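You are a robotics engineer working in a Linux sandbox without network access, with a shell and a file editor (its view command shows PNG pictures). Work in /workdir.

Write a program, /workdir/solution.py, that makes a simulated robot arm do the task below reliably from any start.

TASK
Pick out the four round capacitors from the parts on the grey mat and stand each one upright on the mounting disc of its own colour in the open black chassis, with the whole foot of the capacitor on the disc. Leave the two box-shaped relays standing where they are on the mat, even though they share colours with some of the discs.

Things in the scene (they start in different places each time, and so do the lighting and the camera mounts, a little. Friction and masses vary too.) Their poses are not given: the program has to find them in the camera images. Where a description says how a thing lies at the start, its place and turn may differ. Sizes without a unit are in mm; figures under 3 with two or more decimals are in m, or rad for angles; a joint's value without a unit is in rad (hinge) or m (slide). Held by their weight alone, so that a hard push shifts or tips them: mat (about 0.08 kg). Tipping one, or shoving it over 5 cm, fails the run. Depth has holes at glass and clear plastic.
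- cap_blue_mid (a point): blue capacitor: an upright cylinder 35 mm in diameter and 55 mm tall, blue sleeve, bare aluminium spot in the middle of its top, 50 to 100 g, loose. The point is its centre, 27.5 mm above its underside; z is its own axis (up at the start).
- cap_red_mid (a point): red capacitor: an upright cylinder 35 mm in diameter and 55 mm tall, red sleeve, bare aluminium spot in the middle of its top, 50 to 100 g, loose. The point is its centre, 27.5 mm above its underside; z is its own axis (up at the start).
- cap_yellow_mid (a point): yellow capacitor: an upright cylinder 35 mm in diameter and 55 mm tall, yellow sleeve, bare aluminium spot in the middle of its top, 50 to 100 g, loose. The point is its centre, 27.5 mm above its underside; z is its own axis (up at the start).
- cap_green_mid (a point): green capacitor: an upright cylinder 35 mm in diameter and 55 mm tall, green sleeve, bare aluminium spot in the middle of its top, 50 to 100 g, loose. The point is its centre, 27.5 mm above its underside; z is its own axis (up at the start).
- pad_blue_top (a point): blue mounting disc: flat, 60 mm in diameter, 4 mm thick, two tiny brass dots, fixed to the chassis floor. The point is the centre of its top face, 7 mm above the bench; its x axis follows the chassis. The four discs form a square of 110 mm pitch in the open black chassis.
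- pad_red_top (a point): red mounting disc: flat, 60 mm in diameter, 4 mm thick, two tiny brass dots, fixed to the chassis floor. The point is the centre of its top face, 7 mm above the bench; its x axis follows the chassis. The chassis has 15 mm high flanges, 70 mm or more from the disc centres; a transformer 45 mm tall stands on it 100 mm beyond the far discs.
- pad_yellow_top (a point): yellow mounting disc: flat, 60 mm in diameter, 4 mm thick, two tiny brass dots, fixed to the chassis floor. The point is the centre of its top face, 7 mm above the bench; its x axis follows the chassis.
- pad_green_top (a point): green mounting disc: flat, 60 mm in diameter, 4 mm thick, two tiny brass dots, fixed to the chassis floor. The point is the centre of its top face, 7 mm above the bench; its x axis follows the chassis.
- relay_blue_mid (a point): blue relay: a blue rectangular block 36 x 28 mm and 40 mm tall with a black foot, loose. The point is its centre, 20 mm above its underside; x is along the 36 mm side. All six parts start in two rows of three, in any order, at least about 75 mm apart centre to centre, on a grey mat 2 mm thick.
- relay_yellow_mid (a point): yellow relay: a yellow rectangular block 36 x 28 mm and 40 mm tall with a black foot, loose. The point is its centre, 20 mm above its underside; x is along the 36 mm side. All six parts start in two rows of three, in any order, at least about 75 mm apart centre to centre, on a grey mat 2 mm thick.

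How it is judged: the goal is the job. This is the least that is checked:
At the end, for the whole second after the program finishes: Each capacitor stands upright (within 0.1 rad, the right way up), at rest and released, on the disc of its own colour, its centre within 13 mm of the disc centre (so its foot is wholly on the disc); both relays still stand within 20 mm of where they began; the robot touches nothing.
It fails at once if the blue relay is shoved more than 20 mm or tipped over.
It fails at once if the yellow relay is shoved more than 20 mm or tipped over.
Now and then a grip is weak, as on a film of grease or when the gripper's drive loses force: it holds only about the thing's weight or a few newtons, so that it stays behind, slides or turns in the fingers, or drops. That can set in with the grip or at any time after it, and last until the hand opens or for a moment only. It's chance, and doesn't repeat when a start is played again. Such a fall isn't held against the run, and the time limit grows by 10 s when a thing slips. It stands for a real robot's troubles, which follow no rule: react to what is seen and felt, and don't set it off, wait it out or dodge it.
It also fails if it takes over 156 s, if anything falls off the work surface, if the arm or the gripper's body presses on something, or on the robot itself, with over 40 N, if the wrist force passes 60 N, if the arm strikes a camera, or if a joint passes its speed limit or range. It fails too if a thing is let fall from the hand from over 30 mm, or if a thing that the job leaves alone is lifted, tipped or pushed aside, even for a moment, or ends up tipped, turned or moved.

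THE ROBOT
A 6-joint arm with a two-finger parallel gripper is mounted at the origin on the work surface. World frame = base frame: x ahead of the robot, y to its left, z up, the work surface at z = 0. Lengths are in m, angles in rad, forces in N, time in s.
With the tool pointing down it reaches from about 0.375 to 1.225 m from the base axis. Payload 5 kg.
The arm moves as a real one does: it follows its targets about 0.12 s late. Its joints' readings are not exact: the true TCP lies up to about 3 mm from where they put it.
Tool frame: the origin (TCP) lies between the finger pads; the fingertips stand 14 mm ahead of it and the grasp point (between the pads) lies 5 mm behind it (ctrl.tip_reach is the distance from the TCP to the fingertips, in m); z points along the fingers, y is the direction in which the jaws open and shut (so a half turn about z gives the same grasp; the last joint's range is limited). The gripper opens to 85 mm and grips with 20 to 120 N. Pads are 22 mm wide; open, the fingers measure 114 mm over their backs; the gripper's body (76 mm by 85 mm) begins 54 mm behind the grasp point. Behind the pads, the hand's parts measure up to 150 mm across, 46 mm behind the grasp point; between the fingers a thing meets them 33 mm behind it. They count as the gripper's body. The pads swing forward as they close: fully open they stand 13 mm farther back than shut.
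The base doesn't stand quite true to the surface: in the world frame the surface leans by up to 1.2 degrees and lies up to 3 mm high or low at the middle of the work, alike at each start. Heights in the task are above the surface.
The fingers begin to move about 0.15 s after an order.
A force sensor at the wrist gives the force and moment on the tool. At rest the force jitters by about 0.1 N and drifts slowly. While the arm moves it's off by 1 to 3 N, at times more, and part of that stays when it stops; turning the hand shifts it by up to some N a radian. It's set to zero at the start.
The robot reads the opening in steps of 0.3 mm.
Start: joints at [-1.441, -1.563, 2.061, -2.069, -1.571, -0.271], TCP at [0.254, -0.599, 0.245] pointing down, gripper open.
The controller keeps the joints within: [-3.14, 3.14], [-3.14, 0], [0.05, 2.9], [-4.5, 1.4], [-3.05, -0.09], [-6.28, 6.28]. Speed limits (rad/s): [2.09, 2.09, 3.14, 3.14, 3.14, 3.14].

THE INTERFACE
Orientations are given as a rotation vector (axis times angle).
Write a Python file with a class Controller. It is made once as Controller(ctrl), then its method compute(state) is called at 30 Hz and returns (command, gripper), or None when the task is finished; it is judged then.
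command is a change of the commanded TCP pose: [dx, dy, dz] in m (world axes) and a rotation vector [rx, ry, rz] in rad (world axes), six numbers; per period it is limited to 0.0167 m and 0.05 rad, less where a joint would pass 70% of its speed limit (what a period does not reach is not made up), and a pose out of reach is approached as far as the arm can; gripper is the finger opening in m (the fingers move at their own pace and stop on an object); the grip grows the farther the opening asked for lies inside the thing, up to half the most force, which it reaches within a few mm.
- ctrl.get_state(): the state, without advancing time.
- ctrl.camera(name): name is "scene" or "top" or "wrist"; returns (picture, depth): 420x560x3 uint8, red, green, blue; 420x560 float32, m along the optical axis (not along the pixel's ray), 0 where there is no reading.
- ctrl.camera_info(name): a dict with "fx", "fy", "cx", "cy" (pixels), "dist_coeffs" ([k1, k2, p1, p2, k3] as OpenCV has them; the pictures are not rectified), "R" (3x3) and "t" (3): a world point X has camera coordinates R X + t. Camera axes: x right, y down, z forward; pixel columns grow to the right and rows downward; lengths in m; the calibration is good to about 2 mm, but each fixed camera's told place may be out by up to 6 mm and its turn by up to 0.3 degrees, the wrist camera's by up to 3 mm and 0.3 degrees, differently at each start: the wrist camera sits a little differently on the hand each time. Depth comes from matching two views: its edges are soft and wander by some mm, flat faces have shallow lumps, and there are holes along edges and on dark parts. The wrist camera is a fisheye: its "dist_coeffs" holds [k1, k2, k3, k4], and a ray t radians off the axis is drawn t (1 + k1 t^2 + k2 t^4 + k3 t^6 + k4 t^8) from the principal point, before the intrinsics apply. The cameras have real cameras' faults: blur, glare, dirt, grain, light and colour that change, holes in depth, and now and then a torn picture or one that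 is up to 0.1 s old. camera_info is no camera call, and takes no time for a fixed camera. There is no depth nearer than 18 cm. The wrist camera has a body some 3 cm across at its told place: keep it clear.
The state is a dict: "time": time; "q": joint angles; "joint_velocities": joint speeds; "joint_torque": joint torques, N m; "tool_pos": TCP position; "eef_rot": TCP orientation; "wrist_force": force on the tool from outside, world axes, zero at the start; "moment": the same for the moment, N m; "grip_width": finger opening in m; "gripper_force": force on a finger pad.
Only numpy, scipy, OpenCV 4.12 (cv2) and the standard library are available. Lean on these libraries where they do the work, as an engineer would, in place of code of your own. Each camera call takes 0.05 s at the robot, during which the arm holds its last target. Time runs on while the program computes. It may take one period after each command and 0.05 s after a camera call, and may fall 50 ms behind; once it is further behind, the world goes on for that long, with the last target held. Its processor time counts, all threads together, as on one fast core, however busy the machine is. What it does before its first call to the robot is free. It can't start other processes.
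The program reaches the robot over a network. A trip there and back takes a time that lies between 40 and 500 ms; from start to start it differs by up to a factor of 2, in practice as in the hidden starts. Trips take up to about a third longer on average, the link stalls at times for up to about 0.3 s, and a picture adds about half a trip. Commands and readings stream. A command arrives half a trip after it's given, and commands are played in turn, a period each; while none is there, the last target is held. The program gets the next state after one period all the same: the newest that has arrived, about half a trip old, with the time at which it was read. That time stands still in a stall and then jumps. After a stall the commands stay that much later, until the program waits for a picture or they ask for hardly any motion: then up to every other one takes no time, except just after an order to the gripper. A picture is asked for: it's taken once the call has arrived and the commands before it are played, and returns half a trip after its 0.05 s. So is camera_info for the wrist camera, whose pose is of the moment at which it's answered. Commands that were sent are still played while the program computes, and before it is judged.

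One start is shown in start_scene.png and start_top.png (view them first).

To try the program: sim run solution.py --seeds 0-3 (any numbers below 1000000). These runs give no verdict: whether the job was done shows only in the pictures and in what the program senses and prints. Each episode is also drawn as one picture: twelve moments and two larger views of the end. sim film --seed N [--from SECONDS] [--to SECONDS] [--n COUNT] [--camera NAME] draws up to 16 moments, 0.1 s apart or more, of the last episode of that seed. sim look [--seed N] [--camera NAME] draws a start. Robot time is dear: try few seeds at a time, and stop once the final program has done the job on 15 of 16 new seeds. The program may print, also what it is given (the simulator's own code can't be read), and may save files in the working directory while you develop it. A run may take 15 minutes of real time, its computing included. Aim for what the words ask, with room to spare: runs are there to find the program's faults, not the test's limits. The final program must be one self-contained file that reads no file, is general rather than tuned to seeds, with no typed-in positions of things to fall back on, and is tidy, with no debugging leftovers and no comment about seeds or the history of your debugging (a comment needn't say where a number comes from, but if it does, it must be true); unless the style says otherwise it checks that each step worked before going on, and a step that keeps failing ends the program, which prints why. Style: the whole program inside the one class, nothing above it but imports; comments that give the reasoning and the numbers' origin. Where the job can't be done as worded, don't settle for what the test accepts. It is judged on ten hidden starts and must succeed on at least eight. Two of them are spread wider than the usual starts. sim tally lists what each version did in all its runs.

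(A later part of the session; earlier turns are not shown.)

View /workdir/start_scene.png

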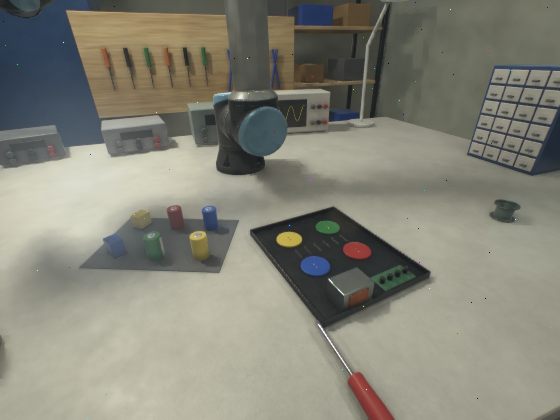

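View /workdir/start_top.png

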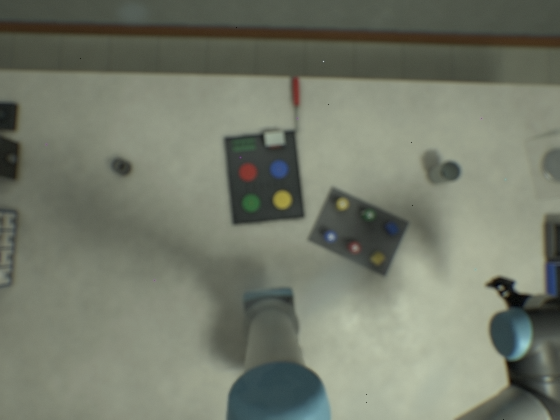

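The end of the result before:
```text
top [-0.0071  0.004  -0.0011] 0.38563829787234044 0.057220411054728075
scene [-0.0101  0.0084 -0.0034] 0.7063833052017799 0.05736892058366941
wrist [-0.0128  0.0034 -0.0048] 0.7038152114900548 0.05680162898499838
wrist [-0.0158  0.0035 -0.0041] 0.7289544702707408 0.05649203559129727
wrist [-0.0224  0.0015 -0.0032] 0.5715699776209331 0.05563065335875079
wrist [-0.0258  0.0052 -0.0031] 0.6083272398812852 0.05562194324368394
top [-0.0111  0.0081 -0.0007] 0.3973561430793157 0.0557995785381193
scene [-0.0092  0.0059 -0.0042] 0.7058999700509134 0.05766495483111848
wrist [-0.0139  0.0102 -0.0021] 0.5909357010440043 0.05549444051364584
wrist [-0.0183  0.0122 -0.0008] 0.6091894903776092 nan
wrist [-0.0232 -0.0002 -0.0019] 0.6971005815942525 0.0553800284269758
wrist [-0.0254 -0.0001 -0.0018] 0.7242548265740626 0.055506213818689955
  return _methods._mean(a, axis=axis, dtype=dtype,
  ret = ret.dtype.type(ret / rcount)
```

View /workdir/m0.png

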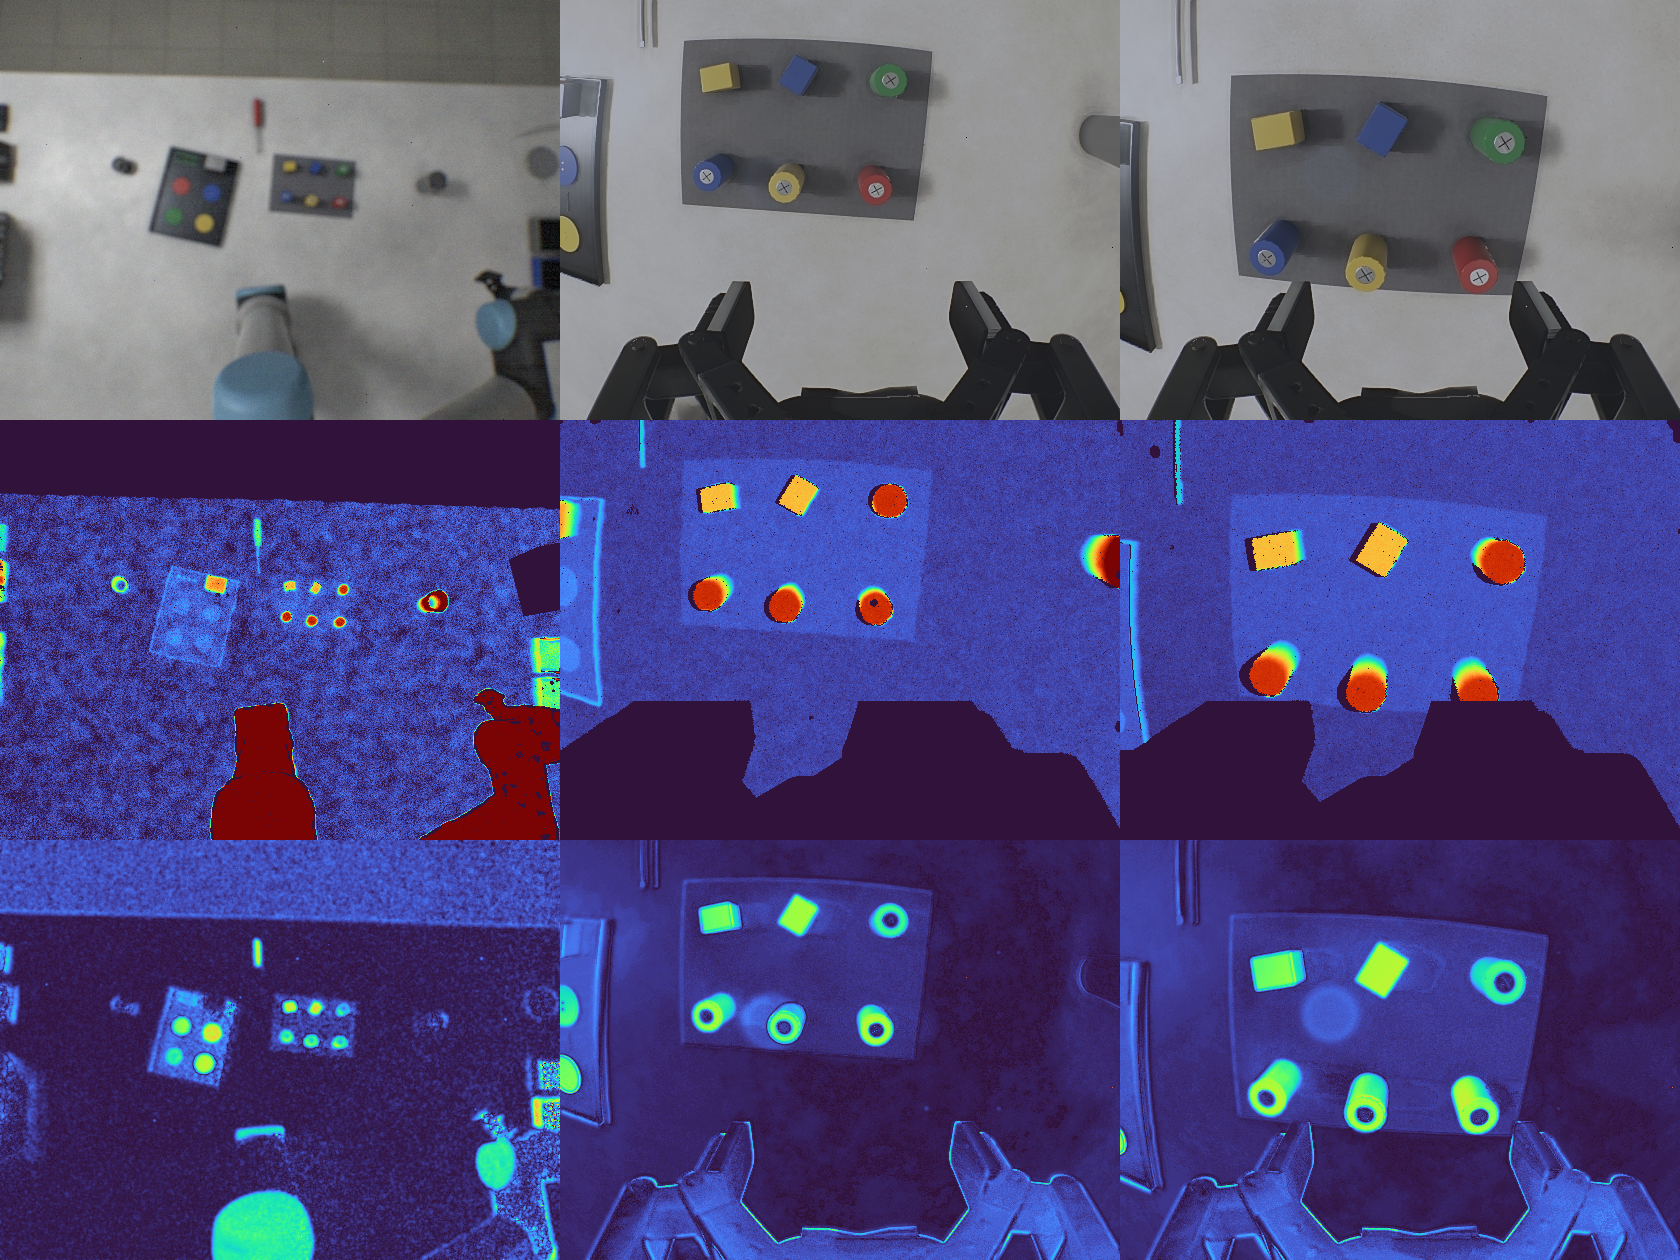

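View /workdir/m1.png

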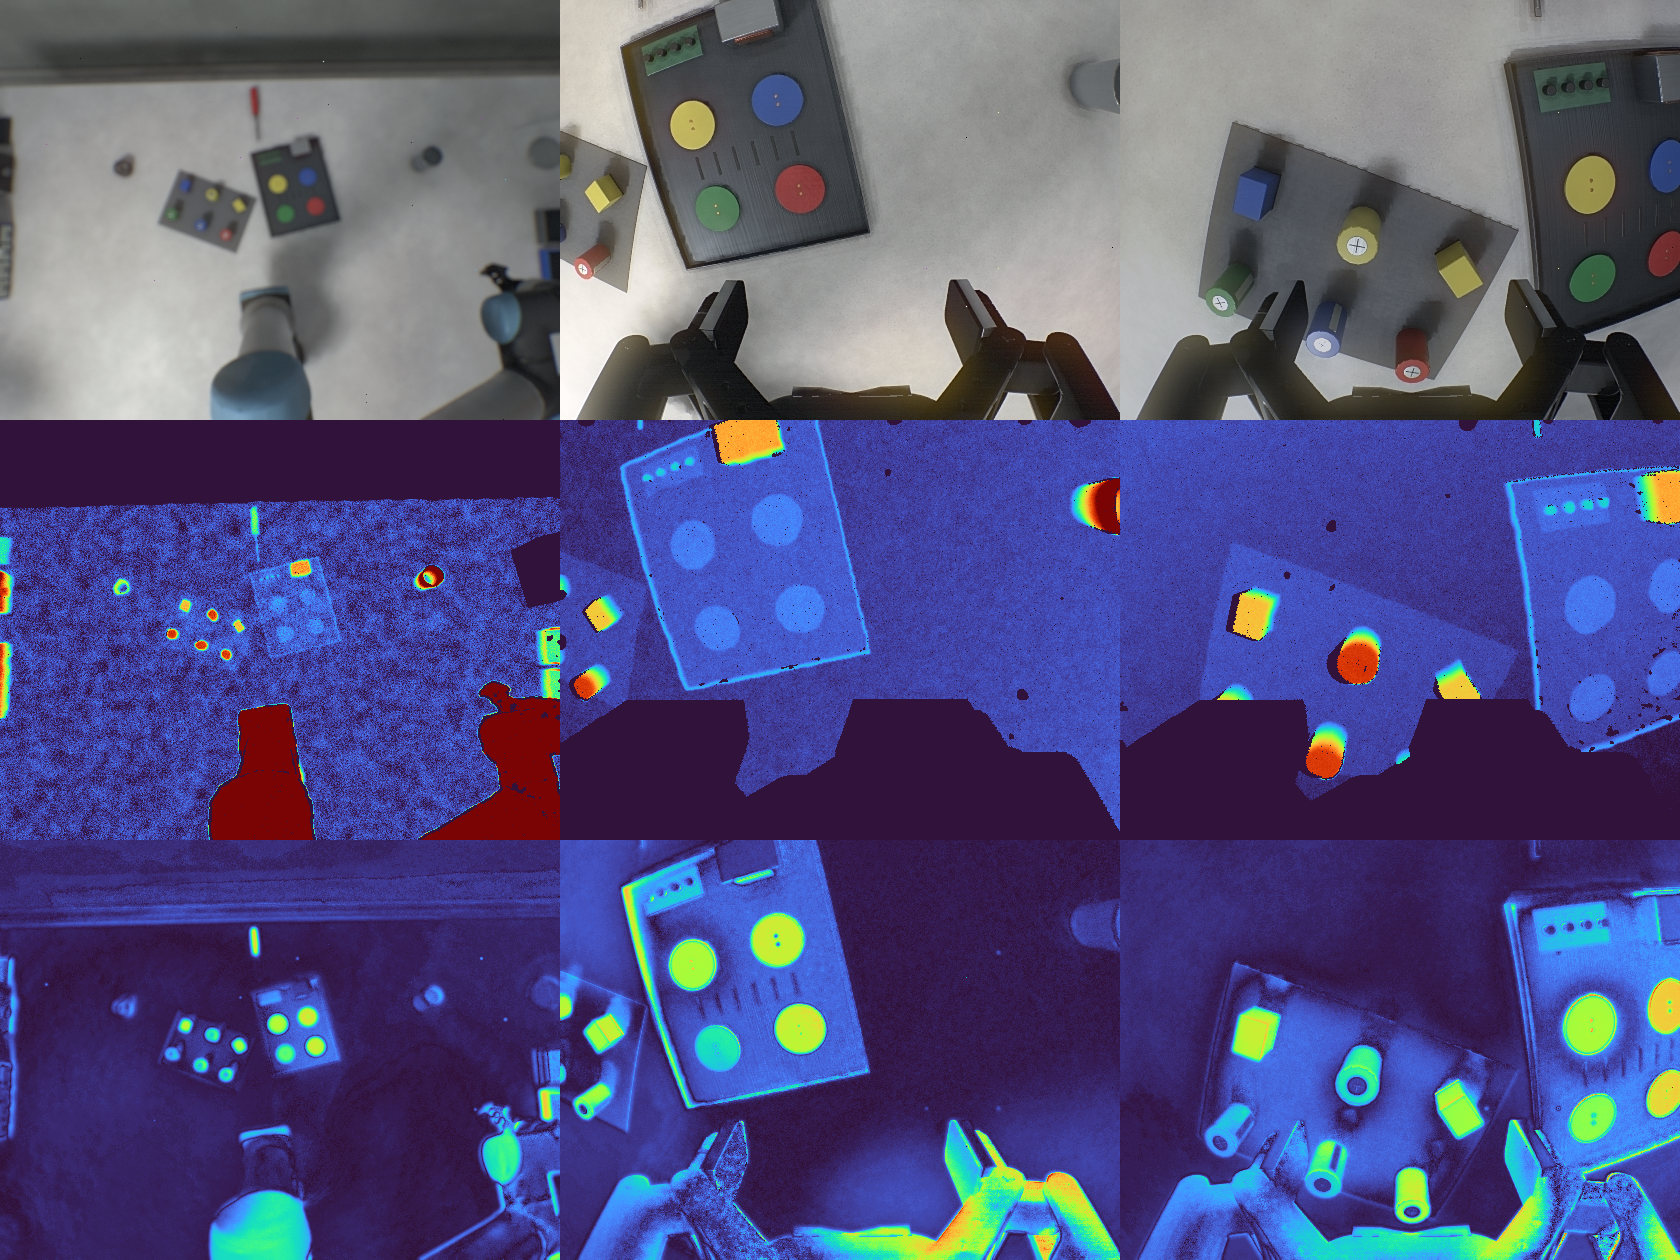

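```bash
cd /workdir; cat > solution.py <<'E'
import itertools
from types import SimpleNamespace

import cv2
import numpy as np
from scipy import ndimage
from scipy.optimize import least_squares
from scipy.spatial import cKDTree
from scipy.spatial.transform import Rotation


class Controller:
    """Stands four capacitors on the discs of their colours."""

    CAP_RADIUS, CAP_LENGTH = 0.0175, 0.055
    DISC_RADIUS, DISC_TOP, DISC_PITCH = 0.030, 0.007, 0.110
    PERIOD = 1 / 30
    HUES = {"red": 0.0, "yellow": 50.0, "green": 130.0, "blue": 225.0}
    TCP_SETBACK = 0.006
    OPEN, SHUT = 0.062, 0.028
    SURVEY_HEIGHT, LOOK_HEIGHT = 0.27, 0.16
    MIN_REACH = 0.40
    CELL = 0.004
    MAP_CORNER, MAP_SHAPE = np.array([0.0, -0.9]), (325, 450)
    TRIES = 5
    ACCEPT = 0.007

    class Failure(Exception):
        pass

    def __init__(self, ctrl):
        self.ctrl = ctrl
        self.state = None
        self.bench_rot, self.bench_origin = np.eye(3), np.zeros(3)
        self.bench_samples = []
        self.camera_shift = np.zeros(2)
        self.rays = {}
        self.relief = np.zeros(self.MAP_SHAPE)
        self.discs, self.caps, self.relays = {}, {}, {}
        self.pose = self.target = None
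        self.grip = 0.085
        self.job = self.run()

    def compute(self, state):
        self.state = state
        try:
            return next(self.job, None)
        except self.Failure as why:
            print(f"Stopped at {state['time']:.1f} s: {why}")
            return None

    def say(self, text):
        print(f"{self.state['time']:6.1f} s  {text}")

    # ------------------------------------------------------------------ the job

    def run(self):
        self.sync()
        chassis, mat = self.find_work()
        yield from self.survey_chassis(chassis)
        yield from self.survey_mat(mat)
        tries = dict.fromkeys(self.HUES, 0)
        while True:
            todo = [c for c in self.HUES if not self.is_mounted(c)]
            if not todo:
                break
            colour = min(todo, key=lambda c: np.linalg.norm(self.caps[c].centre[:2] - chassis))
            tries[colour] += 1
            if tries[colour] > self.TRIES:
                raise self.Failure(f"the {colour} capacitor is not on its disc after {self.TRIES} tries")
            yield from self.mount(colour)
        self.say("all four capacitors stand on their discs")

    def is_mounted(self, colour):
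        cap = self.caps[colour]
        return cap.upright and np.linalg.norm(cap.centre[:2] - self.discs[colour]) < self.ACCEPT

    def survey_chassis(self, centre):
        sights = []
        for turn in (-0.9, 0.9):
            yaw = self.bearing(centre) + turn
            for attempt in range(self.TRIES):
                view = yield from self.survey(centre, yaw + 0.15 * attempt)
                discs = self.find_discs(view, 0.004)
                if discs:
                    break
            else:
                raise self.Failure("the wrist camera cannot make out the four discs")
            self.level(view)
            sights.append((np.array([discs[c] for c in self.HUES]), self.turn(self.pose[3])))
            centre = sights[-1][0].mean(0)
        (first, turn_1), (second, turn_2) = sights
        shift = np.linalg.solve(turn_1 - turn_2, (second - first).mean(0))
        self.say(f"wrist camera offset {np.round(shift * 1000, 1)} mm")
        self.camera_shift = shift
        self.discs = dict(zip(self.HUES, (first + turn_1 @ shift + second + turn_2 @ shift) / 2))

    def survey_mat(self, centre):
        for attempt in range(self.TRIES):
            view = yield from self.survey(centre, self.bearing(centre) + 0.4 * attempt * (-1) ** attempt)
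            self.level(view)
            self.caps.update(self.find_upright(view))
            self.relays.update(self.find_relays(view))
            if len(self.caps) == 4 and len(self.relays) == 2:
                return
        raise self.Failure(f"on the mat only capacitors {list(self.caps)} and relays {list(self.relays)} were found")

    def mount(self, colour):
        cap = self.caps[colour]
        yaw = self.best_yaw(cap.centre, self.obstacles(cap))
        yield from self.travel([*cap.centre[:2], self.LOOK_HEIGHT, yaw, 0.0])
        cap = yield from self.locate(colour)
        self.say(f"{colour} at {np.round(cap.centre * 1000, 1)} yaw {yaw:.2f}")
        pick = self.hand_pose(cap.centre, yaw, 0.0)
        goal = np.array([*self.discs[colour], self.DISC_TOP + self.CAP_LENGTH / 2])
        place = self.hand_pose(goal, self.best_yaw(goal, self.obstacles(cap)), 0.0)
        self.erase(cap)
        if (yield from self.take(pick)) and (yield from self.carry(place)):
            yield from self.set_down(place)
        yield from self.let_go()
        cap = yield from self.locate(colour)
        self.say(f"{colour} now {np.round((cap.centre - goal) * 1000, 1)} mm from goal")

    def locate(self, colour):
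        last = self.caps[colour]
        for _ in range(self.TRIES):
            view = yield from self.look()
            cap = self.find_upright(view).get(colour)
            if cap is not None:
                self.caps[colour] = cap
                return cap
        raise self.Failure(f"the {colour} capacitor is lost")

    # ------------------------------------------------------------------ handling

    def take(self, pick):
        yield from self.move([*pick[:2], self.pose[2], *pick[3:]])
        rest = self.state["wrist_force"].copy()
        if not (yield from self.move(pick, 0.15, lambda: self.push(rest) > 10)):
            return False
        yield from self.settle()
        yield from self.fingers(self.SHUT)
        return self.holding()

    def carry(self, place):
        route, tallest = self.route(self.pose[:2], place[:2])
        height = tallest + 0.025 + self.CAP_LENGTH / 2 + self.TCP_SETBACK
        lost = lambda: not self.holding()
        if not (yield from self.move([*self.pose[:2], height, *self.pose[3:]], 0.12, lost)):
            return False
        yield from self.settle()
        path = np.linspace(self.pose, [*place[:2], height, *place[3:]], len(route))
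        path[:, :2] = route
        return (yield from self.follow(path, 0.2, lost))

    def set_down(self, place):
        yield from self.move(place + [0, 0, 0.02, 0, 0], 0.08)
        yield from self.settle()
        rest = self.state["wrist_force"][2]
        while self.pose[2] > place[2] - 0.008 and self.holding():
            if self.state["wrist_force"][2] - rest > 4:
                self.say(f"touch at {(self.measured()[2] - place[2]) * 1000:.1f} mm")
                self.pose[2] = self.measured()[2]
                break
            self.pose[2] = max(self.pose[2] - 0.012 * self.PERIOD, min(self.pose[2], self.measured()[2] - 0.003))
            yield self.command()
        yield from self.wait(0.2)

    def let_go(self):
        yield from self.fingers(self.OPEN)
        yield from self.move([*self.pose[:2], self.LOOK_HEIGHT, *self.pose[3:]], 0.25)

    def holding(self):
        return abs(self.state["grip_width"] - 2 * self.CAP_RADIUS) < 0.004

    def push(self, rest):
        return np.linalg.norm(self.state["wrist_force"] - rest)

    # ------------------------------------------------------------------ planning

    @staticmethod
    def bearing(point):
        return np.arctan2(point[1], point[0])

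    @staticmethod
    def turn(angle):
        return np.array([[np.cos(angle), -np.sin(angle)], [np.sin(angle), np.cos(angle)]])

    @staticmethod
    def attitude(yaw, pitch):
        return Rotation.from_euler("ZYX", [yaw, pitch, np.pi]).as_matrix()

    def hand_pose(self, centre, yaw, pitch):
        return np.array([*(centre - self.TCP_SETBACK * self.attitude(yaw, pitch)[:, 2]), yaw, pitch])

    def cells(self, xy):
        index = np.floor((xy - self.MAP_CORNER) / self.CELL).astype(int)
        return tuple(np.clip(index, 0, np.array(self.MAP_SHAPE) - 1).T)

    def footprint(self, cap):
        xy = (np.indices(self.MAP_SHAPE).transpose(1, 2, 0) + 0.5) * self.CELL + self.MAP_CORNER
        ends = np.linspace(-0.5, 0.5, 5)[:, None] * self.CAP_LENGTH * 0.7 * cap.axis[:2] + cap.centre[:2]
        return np.linalg.norm(xy[:, :, None] - ends, axis=3).min(2) < self.CAP_RADIUS + 0.009

    def erase(self, cap):
        self.relief[self.footprint(cap)] = 0

    def obstacles(self, cap):
        relief = np.where(self.footprint(cap), 0, self.relief)
        points = []
        for drop in np.arange(0, 0.1, 0.008):
            index = np.argwhere(relief - drop > 0.010)
            points.append(np.c_[(index + 0.5) * self.CELL + self.MAP_CORNER, relief[tuple(index.T)] - drop])
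        return cKDTree(np.vstack(points))

    def hand_points(self):
        def box(x, y, z):
            return np.array(list(itertools.product(
                *(np.linspace(lo, hi, int((hi - lo) / 0.011) + 2) for lo, hi in (x, y, z)))))
        gap = self.OPEN / 2
        half = np.vstack([box((-0.011, 0.011), (gap, gap + 0.0145), (-0.024, 0.014)),
                          box((-0.018, 0.018), (gap, gap + 0.028), (-0.045, -0.030)),
                          box((-0.020, 0.020), (0.0, 0.075), (-0.070, -0.051)),
                          box((-0.038, 0.038), (0.0, 0.043), (-0.110, -0.059)),
                          box((0.060, 0.100), (0.0, 0.020), (-0.145, -0.110))])
        return np.vstack([half, half * [1, -1, 1]])

    def clearance(self, pose, obstacles):
        if not hasattr(self, "hand"):
            self.hand = self.hand_points()
        points = self.hand @ self.attitude(*pose[3:]).T + pose[:3]
        return min(obstacles.query(points, distance_upper_bound=0.03)[0].min(), 0.03)

    def best_yaw(self, centre, obstacles):
        turns = np.radians(np.arange(-90, 91, 15))
        scores = [self.clearance(self.hand_pose(centre, self.bearing(centre) + t, 0.0), obstacles) - 0.004 * abs(t)
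                  for t in turns]
        return self.bearing(centre) + turns[np.argmax(scores)]

    def route(self, start, end):
        gap = ndimage.distance_transform_edt(self.relief < 0.03) * self.CELL
        u = np.linspace(0, 1, 60)[:, None]
        best = None
        for bend in itertools.product(np.linspace(-0.25, 0.25, 11), repeat=2):
            path = start + u * (end - start) + 2 * u * (1 - u) * np.array(bend)
            risk = 1 + 20 * np.clip(1 - gap[self.cells(path[1:])] / 0.07, 0, 1) ** 2
            risk += 100 * (np.linalg.norm(path[1:], axis=1) < self.MIN_REACH)
            cost = risk @ np.linalg.norm(np.diff(path, axis=0), axis=1)
            if best is None or cost < best[0]:
                best = cost, path
        away = np.ones(self.MAP_SHAPE, bool)
        away[self.cells(best[1])] = False
        return best[1], self.relief[ndimage.distance_transform_edt(away) * self.CELL < 0.05].max()

    # ------------------------------------------------------------------ motion

    def measured(self):
        return (self.state["tool_pos"] - self.bench_origin) @ self.bench_rot

    def sync(self):
        rot = Rotation.from_rotvec(self.state["eef_rot"])
        self.target = np.array(self.state["tool_pos"]), rot
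        if self.pose is None:
            self.pose = np.array([*self.measured(), self.bearing(rot.as_matrix()[:, 0]), 0.0])

    def command(self):
        position = self.bench_rot @ self.pose[:3] + self.bench_origin
        rot = Rotation.from_matrix(self.bench_rot @ self.attitude(*self.pose[3:]))
        step, twist = position - self.target[0], (rot * self.target[1].inv()).as_rotvec()
        step *= 0.016 / max(np.linalg.norm(step), 0.016)
        twist *= 0.048 / max(np.linalg.norm(twist), 0.048)
        self.target = self.target[0] + step, Rotation.from_rotvec(twist) * self.target[1]
        return np.r_[step, twist], self.grip

    def wait(self, seconds):
        for _ in range(round(seconds / self.PERIOD)):
            yield self.command()

    def follow(self, path, speed, stop=None):
        steps = np.diff(path, axis=0)
        times = np.maximum(np.linalg.norm(steps[:, :3], axis=1) / speed, np.linalg.norm(steps[:, 3:], axis=1) / 1.2)
        marks = np.r_[0, np.cumsum(times)]
        if marks[-1] < 1e-4:
            return True
        ramp = np.hanning(14)
        pace = np.cumsum(np.convolve(np.ones(int(marks[-1] / self.PERIOD) + 1), ramp))
        for mark in pace / pace[-1] * marks[-1]:
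            if stop is not None and stop():
                return False
            self.pose = np.array([np.interp(mark, marks, column) for column in path.T])
            yield self.command()
        return True

    def move(self, pose, speed=0.3, stop=None):
        return (yield from self.follow(np.array([self.pose, pose]), speed, stop))

    def travel(self, pose):
        path = np.linspace(self.pose, pose, 30)
        radius = np.linalg.norm(path[:, :2], axis=1, keepdims=True)
        path[:, :2] *= np.maximum(1, min(self.MIN_REACH + 0.05, radius[0, 0], radius[-1, 0]) / radius)
        yield from self.follow(path, 0.38)

    def settle(self):
        for _ in range(3):
            for _ in range(45):
                yield self.command()
                off = np.linalg.norm(self.state["tool_pos"] - self.target[0])
                twist = (Rotation.from_rotvec(self.state["eef_rot"]) * self.target[1].inv()).magnitude()
                if off < 0.0005 and twist < 0.003 and np.abs(self.state["joint_velocities"]).max() < 0.015:
                    return
            self.sync()
        raise self.Failure("the arm does not reach its target")

    def fingers(self, opening):
        self.grip = opening
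        start, widths = self.state["time"], []
        while self.state["time"] < start + 2.5:
            yield self.command()
            width = self.state["grip_width"]
            if abs(width - opening) < 0.002:
                return
            if opening == self.SHUT and self.holding():
                widths.append(width)
                if len(widths) > 5 and np.ptp(widths[-6:]) < 0.0004:
                    return

    # ------------------------------------------------------------------ pictures

    def survey(self, centre, yaw):
        spot = centre - self.turn(yaw) @ [0.03, 0.0]
        spot *= max(1, self.MIN_REACH / np.linalg.norm(spot))
        yield from self.travel([*spot, self.SURVEY_HEIGHT, yaw, 0.0])
        return (yield from self.look())

    def look(self):
        yield from self.settle()
        view = self.picture("wrist")
        seen = view.points[(view.height > -0.01) & (view.height < 0.15)]
        fresh = np.full(self.MAP_SHAPE, -1.0)
        np.maximum.at(fresh, self.cells(seen[:, :2]), seen[:, 2])
        self.relief = np.where(fresh > -1, fresh, self.relief)
        return view

    def picture(self, name):
        image, depth = self.ctrl.camera(name)
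        return self.digest(name, image, depth, self.ctrl.camera_info(name))

    def digest(self, name, image, depth, info):
        if name not in self.rays:
            matrix = np.array([[info["fx"], 0, info["cx"]], [0, info["fy"], info["cy"]], [0, 0, 1]])
            pixels = np.indices(depth.shape)[::-1].reshape(2, -1).T[:, None].astype(np.float32)
            undistort = cv2.fisheye.undistortPoints if name == "wrist" else cv2.undistortPoints
            flat = undistort(np.ascontiguousarray(pixels), matrix, np.array(info["dist_coeffs"], float))
            self.rays[name] = np.dstack([flat.reshape(*depth.shape, 2), np.ones(depth.shape)])
        eye = (-info["R"].T @ info["t"] - self.bench_origin) @ self.bench_rot
        if name == "wrist":
            eye[:2] += self.turn(self.pose[3]) @ self.camera_shift
        rays = self.rays[name] @ (info["R"] @ self.bench_rot)
        depth = cv2.medianBlur(depth, 5)
        points = eye + rays * np.where(depth > 0, depth, np.nan)[..., None]
        image = cv2.GaussianBlur(cv2.medianBlur(image, 3), (0, 0), 0.8).astype(np.float32)

        sample, shade = points[::4, ::4].reshape(-1, 3), image[::4, ::4].reshape(-1, 3)
        near = (np.abs(sample[:, 2]) < 0.025) & (np.linalg.norm(sample[:, :2] - [0.6, 0], axis=1) < 0.7)
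        sample, shade = sample[near], shade[near]
        light = shade.sum(1) > 0.7 * np.percentile(shade.sum(1), 90)
        sample, shade = sample[light], shade[light]
        plane, inliers = self.fit_plane(sample)
        points[..., 2] -= points[..., :2] @ plane[:2] + plane[2]
        rays[..., 2] -= rays[..., :2] @ plane[:2]
        eye[2] -= eye[:2] @ plane[:2] + plane[2]

        balanced = image / np.median(shade[inliers], axis=0)
        return SimpleNamespace(
            points=points, height=np.nan_to_num(points[..., 2], nan=-1), rays=rays, eye=eye, rgb=balanced,
            chroma=np.ptp(balanced, axis=2), label=self.hue_label(balanced),
            bench=sample[inliers] @ self.bench_rot.T + self.bench_origin)

    @staticmethod
    def fit_plane(points):
        design = np.c_[points[:, :2], np.ones(len(points))]
        inliers = np.ones(len(points), bool)
        for band in (0.010, 0.005, 0.003, 0.002, 0.002):
            plane = np.linalg.lstsq(design[inliers], points[inliers, 2], rcond=None)[0]
            inliers = np.abs(design @ plane - points[:, 2]) < band
        return plane, inliers

    def level(self, view, keep=True):
        self.bench_samples.append(view.bench)
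        plane, _ = self.fit_plane(np.vstack(self.bench_samples))
        if not keep:
            self.bench_samples.clear()
        here = self.bench_rot @ self.pose[:3] + self.bench_origin
        self.bench_rot = Rotation.from_rotvec([plane[1], -plane[0], 0]).as_matrix()
        self.bench_origin = np.array([0, 0, plane[2]])
        self.pose[:3] = (here - self.bench_origin) @ self.bench_rot

    def hue_label(self, rgb):
        hue = cv2.cvtColor(rgb.astype(np.float32), cv2.COLOR_RGB2HSV)[..., 0].astype(int) % 360
        apart = (np.arange(360)[:, None] - list(self.HUES.values()) + 180) % 360 - 180
        return np.abs(apart).argmin(1)[hue]

    def colour_of(self, view, blob):
        rgb, chroma = view.rgb[blob], view.chroma[blob]
        mean = rgb[chroma >= np.median(chroma)].mean(0)
        if np.ptp(mean) < 0.08:
            return None
        return list(self.HUES)[self.hue_label(mean[None, None])[0, 0]]

    @staticmethod
    def blobs(mask, least):
        count, labels, stats, _ = cv2.connectedComponentsWithStats(mask.astype(np.uint8))
        return (labels == k for k in range(1, count) if stats[k, cv2.CC_STAT_AREA] >= least)

    @staticmethod
    def outline(xy):
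        hull = cv2.convexHull((xy * 1000).astype(np.float32))
        moments = cv2.moments(hull)
        centre = np.array([moments["m10"], moments["m01"]]) / max(moments["m00"], 1e-9)
        return centre / 1000, moments["m00"] / 1e6, cv2.minEnclosingCircle(hull)[1] / 1000

    def find_work(self):
        for attempt in range(self.TRIES + 1):
            view = self.picture("top" if attempt % 3 < 2 else "scene")
            discs = self.find_discs(view, 0.012)
            parts = []
            for blob in self.blobs((view.height > 0.033) & (view.height < 0.3), 15):
                centre, _, radius = self.outline(view.points[blob][:, :2])
                if radius < 0.033 and view.height[blob].max() < 0.072:
                    parts.append(centre)
            if discs and len(parts) >= 4:
                apart = np.linalg.norm(np.array(parts)[:, None] - parts, axis=2)
                middle = np.minimum(apart, 0.25).sum(1).argmin()
                group = np.array(parts)[apart[middle] < 0.2]
                if len(group) >= 4:
                    self.level(view, keep=False)
                    return np.mean(list(discs.values()), axis=0), group.mean(0)
        raise self.Failure("the fixed cameras show no chassis with four discs or no group of parts")

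    def find_discs(self, view, tolerance):
        flat = view.eye[:2] + view.rays[..., :2] * ((self.DISC_TOP - view.eye[2]) / view.rays[..., 2:])
        low = view.height < 0.02
        options = []
        for index in range(len(self.HUES)):
            found = []
            for level in (0.12, 0.18, 0.27, 0.4):
                mask = (view.label == index) & (view.chroma > level) & low
                for contour in cv2.findContours(mask.astype(np.uint8), cv2.RETR_EXTERNAL, cv2.CHAIN_APPROX_NONE)[0]:
                    if len(contour) < 30:
                        continue
                    rim = flat[contour[:, 0, 1], contour[:, 0, 0]]
                    centre = self.outline(rim)[0]
                    misfit = np.sqrt(np.mean((np.linalg.norm(rim - centre, axis=1) - self.DISC_RADIUS) ** 2))
                    if misfit < 0.6 * tolerance:
                        found.append((misfit, centre))
            options.append([centre for _, centre in sorted(found, key=lambda f: f[0])[:5]])
        square = self.DISC_PITCH * np.sqrt([1, 1, 1, 1, 2, 2])
        for four in itertools.product(*options):
            spans = sorted(np.linalg.norm(a - b) for a, b in itertools.combinations(four, 2))
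            if np.abs(spans - square).max() < tolerance:
                return dict(zip(self.HUES, four))
        return None

    def find_upright(self, view):
        caps = {}
        for blob in self.blobs((view.height > 0.050) & (view.height < 0.072), 150):
            points = view.points[blob]
            top = np.percentile(points[:, 2], 70)
            centre, area, radius = self.outline(points[:, :2])
            colour = self.colour_of(view, blob)
            face = points[np.linalg.norm(points[:, :2] - centre, axis=1) < 0.013]
            if colour is None or radius > 0.022 or area < 0.8 * np.pi * self.CAP_RADIUS ** 2 or len(face) < 30:
                continue
            slope = self.fit_plane(face)[0][:2]
            caps[colour] = SimpleNamespace(centre=np.array([*centre, top - self.CAP_LENGTH / 2]),
                                           axis=np.array([0.0, 0.0, 1.0]), upright=True,
                                           slope=slope, area=area, radius=radius)
        return caps

    def find_relays(self, view):
        relays = {}
        for blob in self.blobs((view.height > 0.036) & (view.height < 0.072), 150):
            centre, area, radius = self.outline(view.points[blob][:, :2])
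            colour = self.colour_of(view, blob)
            if colour in ("blue", "yellow") and np.percentile(view.height[blob], 90) < 0.047 \
                    and radius < 0.028 and area > 0.0007:
                relays[colour] = centre
        return relays
E
cat > off.py <<'E'
import pickle,numpy as np,time
from solution import Controller
from scipy.spatial.transform import Rotation as Rot
np.set_printoptions(precision=4,suppress=True)
for k in (0,1):
    rec,log=pickle.load(open(f'data/p{k}.pkl','rb'))
    c=Controller(None); c.pose=np.zeros(5)
    for n,im,d,info,st in rec[:2]+rec[3:7]:
        t=time.time(); v=c.digest(n,im,d,info); t1=time.time()
        D=c.find_discs(v,0.004 if n=='wrist' else 0.012);t2=time.time()
        print(n,round(t1-t,3),round(t2-t1,3),c.fit_plane(v.bench)[0],D)
        if n=='wrist':
            for kk,x in c.find_upright(v).items(): print('   ',kk,x.centre,x.slope,round(x.area*1e6),round(x.radius,4))
            print('   ',c.find_relays(v))
        else:
            c.picture=lambda name:v
            try: print(c.find_work())
            except Exception as e: print(e)
            c=Controller(None); c.pose=np.zeros(5)
E
python3 off.py
```

```text
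top 0.117 0.022 [-0.0066  0.0033  0.0023] {'red': array([0.5926, 0.3228]), 'yellow': array([0.4614, 0.2375]), 'green': array([0.485 , 0.3448]), 'blue': array([0.569 , 0.2135])}
(array([0.527 , 0.2796]), array([ 0.6048, -0.1465]))
scene 0.087 0.016 [-0.0089  0.0081  0.0016] {'red': array([0.5838, 0.3238]), 'yellow': array([0.453 , 0.2375]), 'green': array([0.4765, 0.3446]), 'blue': array([0.5607, 0.2152])}
(array([0.5185, 0.2802]), array([ 0.5901, -0.1437]))
wrist 0.06 0.013 [-0.0139  0.0028  0.003 ] None
    green [ 0.644  -0.2461  0.0299] [-0.0153  0.0086] 1026 0.0192
    blue [ 0.5446 -0.0491  0.03  ] [ 0.0101 -0.0171] 922 0.019
    yellow [ 0.5318 -0.1359  0.03  ] [ 0.0285 -0.0012] 913 0.0183
    red [ 0.5281 -0.2338  0.0298] [ 0.0091 -0.003 ] 965 0.0187
    {'blue': array([ 0.6504, -0.1504]), 'yellow': array([ 0.6527, -0.0596])}
wrist 0.05 0.016 [-0.0141  0.0024  0.0036] None
    green [ 0.644  -0.2466  0.0298] [0.0101 0.0047] 997 0.0189
    blue [ 0.5451 -0.0495  0.0299] [-0.0051  0.0077] 918 0.0191
    yellow [ 0.5309 -0.1361  0.0298] [0.004  0.0123] 956 0.0194
    {'blue': array([ 0.651 , -0.1508]), 'yellow': array([ 0.6528, -0.0594])}
wrist 0.048 0.014 [-0.0142 -0.0001  0.0042] {'red': array([0.5799, 0.3188]), 'yellow': array([0.4496, 0.2338]), 'green': array([0.4732, 0.3426]), 'blue': array([0.5575, 0.2111])}
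    blue [ 0.5432 -0.0521  0.0299] [0.0004 0.0053] 1104 0.0208
    {'yellow': array([ 0.6515, -0.0622])}
wrist 0.051 0.015 [-0.0144 -0.      0.0046] None
    {}
top 0.082 0.016 [-0.011   0.0079  0.0054] {'red': array([ 0.5165, -0.1404]), 'yellow': array([ 0.5985, -0.0086]), 'green': array([ 0.4914, -0.0336]), 'blue': array([ 0.623 , -0.1151])}
(array([ 0.5573, -0.0744]), array([0.5076, 0.2402]))
scene 0.072 0.018 [-0.0084  0.0056  0.0007] {'red': array([ 0.5223, -0.1512]), 'yellow': array([ 0.6055, -0.0205]), 'green': array([ 0.499 , -0.0445]), 'blue': array([ 0.6294, -0.127 ])}
(array([ 0.564 , -0.0858]), array([0.4999, 0.2093]))
wrist 0.069 0.018 [-0.0153  0.0066  0.0057] {'red': array([ 0.5162, -0.1469]), 'yellow': array([ 0.5993, -0.0149]), 'green': array([ 0.4919, -0.0398]), 'blue': array([ 0.6232, -0.1224])}
    red [0.4214 0.1635 0.0296] [-0.0043  0.0303] 912 0.0194
    {'yellow': array([0.5214, 0.121 ])}
wrist 0.051 0.019 [-0.0156  0.0062  0.0062] None
    {'yellow': array([0.5208, 0.1201])}
wrist 0.05 0.018 [-0.0156  0.0035  0.0055] None
    yellow [0.5593 0.2092 0.0299] [-0.0153 -0.0155] 960 0.019
    blue [0.4556 0.2476 0.0299] [-0.0151  0.0086] 965 0.0192
    {'blue': array([0.5967, 0.3053])}
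wrist 0.047 0.016 [-0.0157  0.0037  0.0057] None
    yellow [0.5594 0.2093 0.0298] [0.0023 0.0063] 965 0.0195
    {'blue': array([0.5961, 0.3052])}
```

```bash
cd /workdir; cat > logger.py <<'E'

import pickle as _pk
_Base = Controller
class Controller(_Base):
    def __init__(s, ctrl):
        s._log=[]; s._pics=[]; super().__init__(ctrl)
    def digest(s,name,image,depth,info):
        s._pics.append(dict(name=name,im=image,d=depth,info=info,t=s.state['time'],pose=s.pose.copy(),rot=s.bench_rot,org=s.bench_origin,shift=s.camera_shift,grip=s.grip))
        return super().digest(name,image,depth,info)
    def dump(s):
        tag='%03d_%03d'%tuple(abs(s._pics[0]['info']['t'][:2])*1e5%1000)
        print('log',tag)
        _pk.dump((s._log,s._pics),open(f'data/r_{tag}.pkl','wb'))
    def compute(s,st):
        try: out=super().compute(st)
        except Exception:
            import traceback; print(traceback.format_exc()); out=None
        s._log.append((dict(st),s.pose.copy(),s.grip,s.measured()))
        if out is None: s.dump()
        return out
E
cat > t_grip.py <<'E'
_B2=Controller
class Controller(_B2):
    n=0
    def take(s,pick):
        ok=yield from super().take(pick)
        s.n+=1
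        if s.n==1:
            for g in (0.028,0.030,0.032,0.033,0.034,0.033,0.032,0.030,0.02,0.032):
                s.grip=g; yield from s.wait(0.7); print(g,s.state['grip_width'],s.state['gripper_force'],s.state['wrist_force'])
            z=s.pose[2]
            for k in range(12):
                s.pose[2]-=0.0003; yield from s.wait(0.5); print(round((s.pose[2]-z)*1000,2),round((s.measured()[2]-z)*1000,2),s.state['wrist_force'],s.state['gripper_force'])
                if s.state['wrist_force'][2]>25: break
            s.pose[2]=z; s.grip=s.SHUT; yield from s.wait(0.3)
            s.picture('wrist')
        return ok
E
cat solution.py logger.py t_grip.py > dev.py; sim run dev.py --seeds 1
```

```text
seed 1: stopped at 27.73 s: the force at the wrist passed 60 N (27.73 s, 0.36 s of it while the program computed)
  peaks (forces smoothed over 0.04 s; joint_speed as a share of its limit): {'wrist_N': 60.14, 'joint_speed': 0.4}
  printed:
       5.3 s  wrist camera offset [ 1.4 -2.4] mm
       8.9 s  red at [422.9 160.2  29.8] yaw 0.36
    0.028 0.0338 58.842546343803406 [-1.65869649  0.52465298  7.09552657]
    0.03 0.0338 58.84754955768585 [-1.82594897  0.52435531  7.02665829]
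    0.032 0.0338 58.849008679389954 [-1.74579402  0.61468725  6.87435902]
    0.033 0.0338 58.8491553068161 [-1.73863408  0.5434851   6.93885064]
    0.034 0.03406 37.067774534225464 [-0.12846829  0.57098167  3.43050161]
    0.033 0.03406 47.01994299888611 [-0.7918686   0.48085473  4.82600012]
    0.032 0.0338 58.869802951812744 [-1.56321989  0.34449949  6.55672738]
    0.03 0.0338 58.87517809867859 [-1.55465692  0.48306184  6.68335018]
    0.02 0.0338 58.87573063373566 [-1.58393772  0.41486805  6.79524887]
    0.032 0.0338 58.87649953365326 [-1.64471549  0.4002943   6.72585117]
    -0.3 0.08 [-6.7987147   0.36947431 18.59258836] 59.55677568912506
    -0.6 0.01 [-8.38293913 -0.27741958 25.47606728] 60.406057834625244
      27.6 s  touch at 1.1 mm
seed 1 drawn, picture: /workdir/pics/film_3_1.png
1 run
```

```bash
cd /workdir; cat > t_grip.py <<'E'
_B2=Controller
class Controller(_B2):
    def set_down(s,place):
        yield from s.move(place + [0, 0, 0.015, 0, 0], 0.08)
        yield from s.settle()
        s.picture('wrist')
        for g in (0.034,0.0343,0.0346,0.0349,0.0352,0.0355,0.0358,0.0361):
            s.grip=g; yield from s.wait(0.6); print(g,s.state['grip_width'],round(s.state['gripper_force'],1),s.state['wrist_force'])
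            if s.state['gripper_force']<12: break
        s.picture('wrist')
        yield from s.move(place + [0, 0, 0.004, 0, 0], 0.03)
        for k in range(40):
            s.pose[2]-=0.0002; yield from s.wait(0.1); print(round((s.pose[2]-place[2])*1000,2),round((s.measured()[2]-place[2])*1000,2),s.state['wrist_force'],round(s.state['gripper_force'],1))
            if s.state['wrist_force'][2]>30: break
        s.picture('wrist')
        yield from s.let_go()
        cap = yield from s.locate(s.cur); print(cap.centre[:2]-s.discs[s.cur])
        raise s.Failure('probe over')
    def mount(s,c):
        s.cur=c; yield from super().mount(c)
    def take(s,p):
        ok=yield from super().take(p); s.picture('wrist'); return ok
E
sed -i 's/^import pickle as _pk/import pickle as _pk; np.set_printoptions(precision=3,suppress=True)/' logger.py
cat solution.py logger.py t_grip.py > dev.py; sim run dev.py --seeds 2
```

```text
seed 2: ran (31.62 s, 0.39 s of it while the program computed)
  peaks (forces smoothed over 0.04 s; joint_speed as a share of its limit): {'wrist_N': 6.53, 'joint_speed': 0.42}
  printed:
       6.5 s  wrist camera offset [2.2 1.1] mm
      10.8 s  blue at [546.1 -48.8  29.8] yaw -0.09
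    0.034 0.03406 38.1 [-0.111  0.25  -0.899]
    0.0343 0.034319999999999996 24.9 [-0.067  0.306 -0.888]
    0.0346 0.03458 12.7 [-0.176  0.302 -0.888]
    0.0349 0.034839999999999996 2.3 [-0.037  0.15  -0.991]
    3.8 4.95 [-0.241  0.111 -0.577] 2.3
    3.6 4.07 [-0.095 -0.153 -0.516] 2.3
    3.4 3.83 [-0.158  0.228 -0.566] 2.3
    3.2 3.62 [-0.267  0.019 -0.373] 2.3
    3.0 3.42 [-0.287 -0.094 -0.546] 2.3
    2.8 3.23 [-0.429 -0.074 -0.509] 2.3
    2.6 3.03 [-0.217 -0.03  -0.528] 2.3
    2.4 2.85 [-0.005  0.161 -0.488] 2.3
    2.2 2.7 [-0.134  0.119 -0.424] 2.3
    2.0 2.42 [-0.102 -0.009 -0.552] 2.3
    1.8 2.35 [-0.137 -0.022 -0.492] 2.3
    1.6 2.07 [-0.036 -0.107 -0.475] 2.3
    1.4 1.88 [-0.062 -0.067 -0.46 ] 2.3
    1.2 1.7 [-0.24  -0.058 -0.685] 2.3
    1.0 1.49 [-0.234 -0.074 -0.469] 2.3
    0.8 1.27 [-0.132  0.179 -0.628] 2.3
    0.6 1.14 [-0.175  0.008 -0.634] 2.3
    0.4 1.09 [-0.2   -0.088 -0.626] 2.3
    0.2 0.78 [-1.413 -0.328  4.106] 2.6
    0.0 0.72 [-2.008 -0.265  5.582] 2.7
    -0.2 0.54 [-2.072  0.35   5.68 ] 2.7
    -0.4 0.33 [-1.809  0.641  5.99 ] 2.7
    -0.6 0.12 [-1.643  0.783  5.906] 2.7
    -0.8 -0.06 [-1.741  0.793  5.824] 2.8
    -1.0 -0.26 [-1.585  0.848  5.784] 2.8
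    -1.2 -0.39 [-1.564  0.949  5.789] 2.8
    -1.4 -0.65 [-1.581  0.934  5.957] 2.8
    -1.6 -0.82 [-1.433  1.079  5.602] 2.8
    -1.8 -1.02 [-1.632  0.998  5.666] 2.8
    -2.0 -1.15 [-1.456  0.976  5.551] 2.8
    -2.2 -1.24 [-1.502  1.019  5.478] 2.8
    -2.4 -1.61 [-1.517  0.889  5.612] 2.8
    -2.6 -1.73 [-1.728  0.876  5.874] 2.8
    -2.8 -1.88 [-1.654  0.71   5.902] 2.8
    -3.0 -2.16 [-1.654  0.811  5.612] 2.8
    -3.2 -2.41 [-1.921  0.96   5.592] 2.8
    -3.4 -2.65 [-1.625  1.082  5.587] 2.8
    -3.6 -2.85 [-1.616  0.92   5.72 ] 2.8
    -3.8 -3.04 [-1.556  1.004  5.501] 2.8
    -4.0 -3.25 [-1.932  1.065  5.595] 2.8
    [ 0.    -0.001]
    Stopped at 29.7 s: probe over
    log 963_433
seed 2 drawn, picture: /workdir/pics/film_4_2.png
1 run
```

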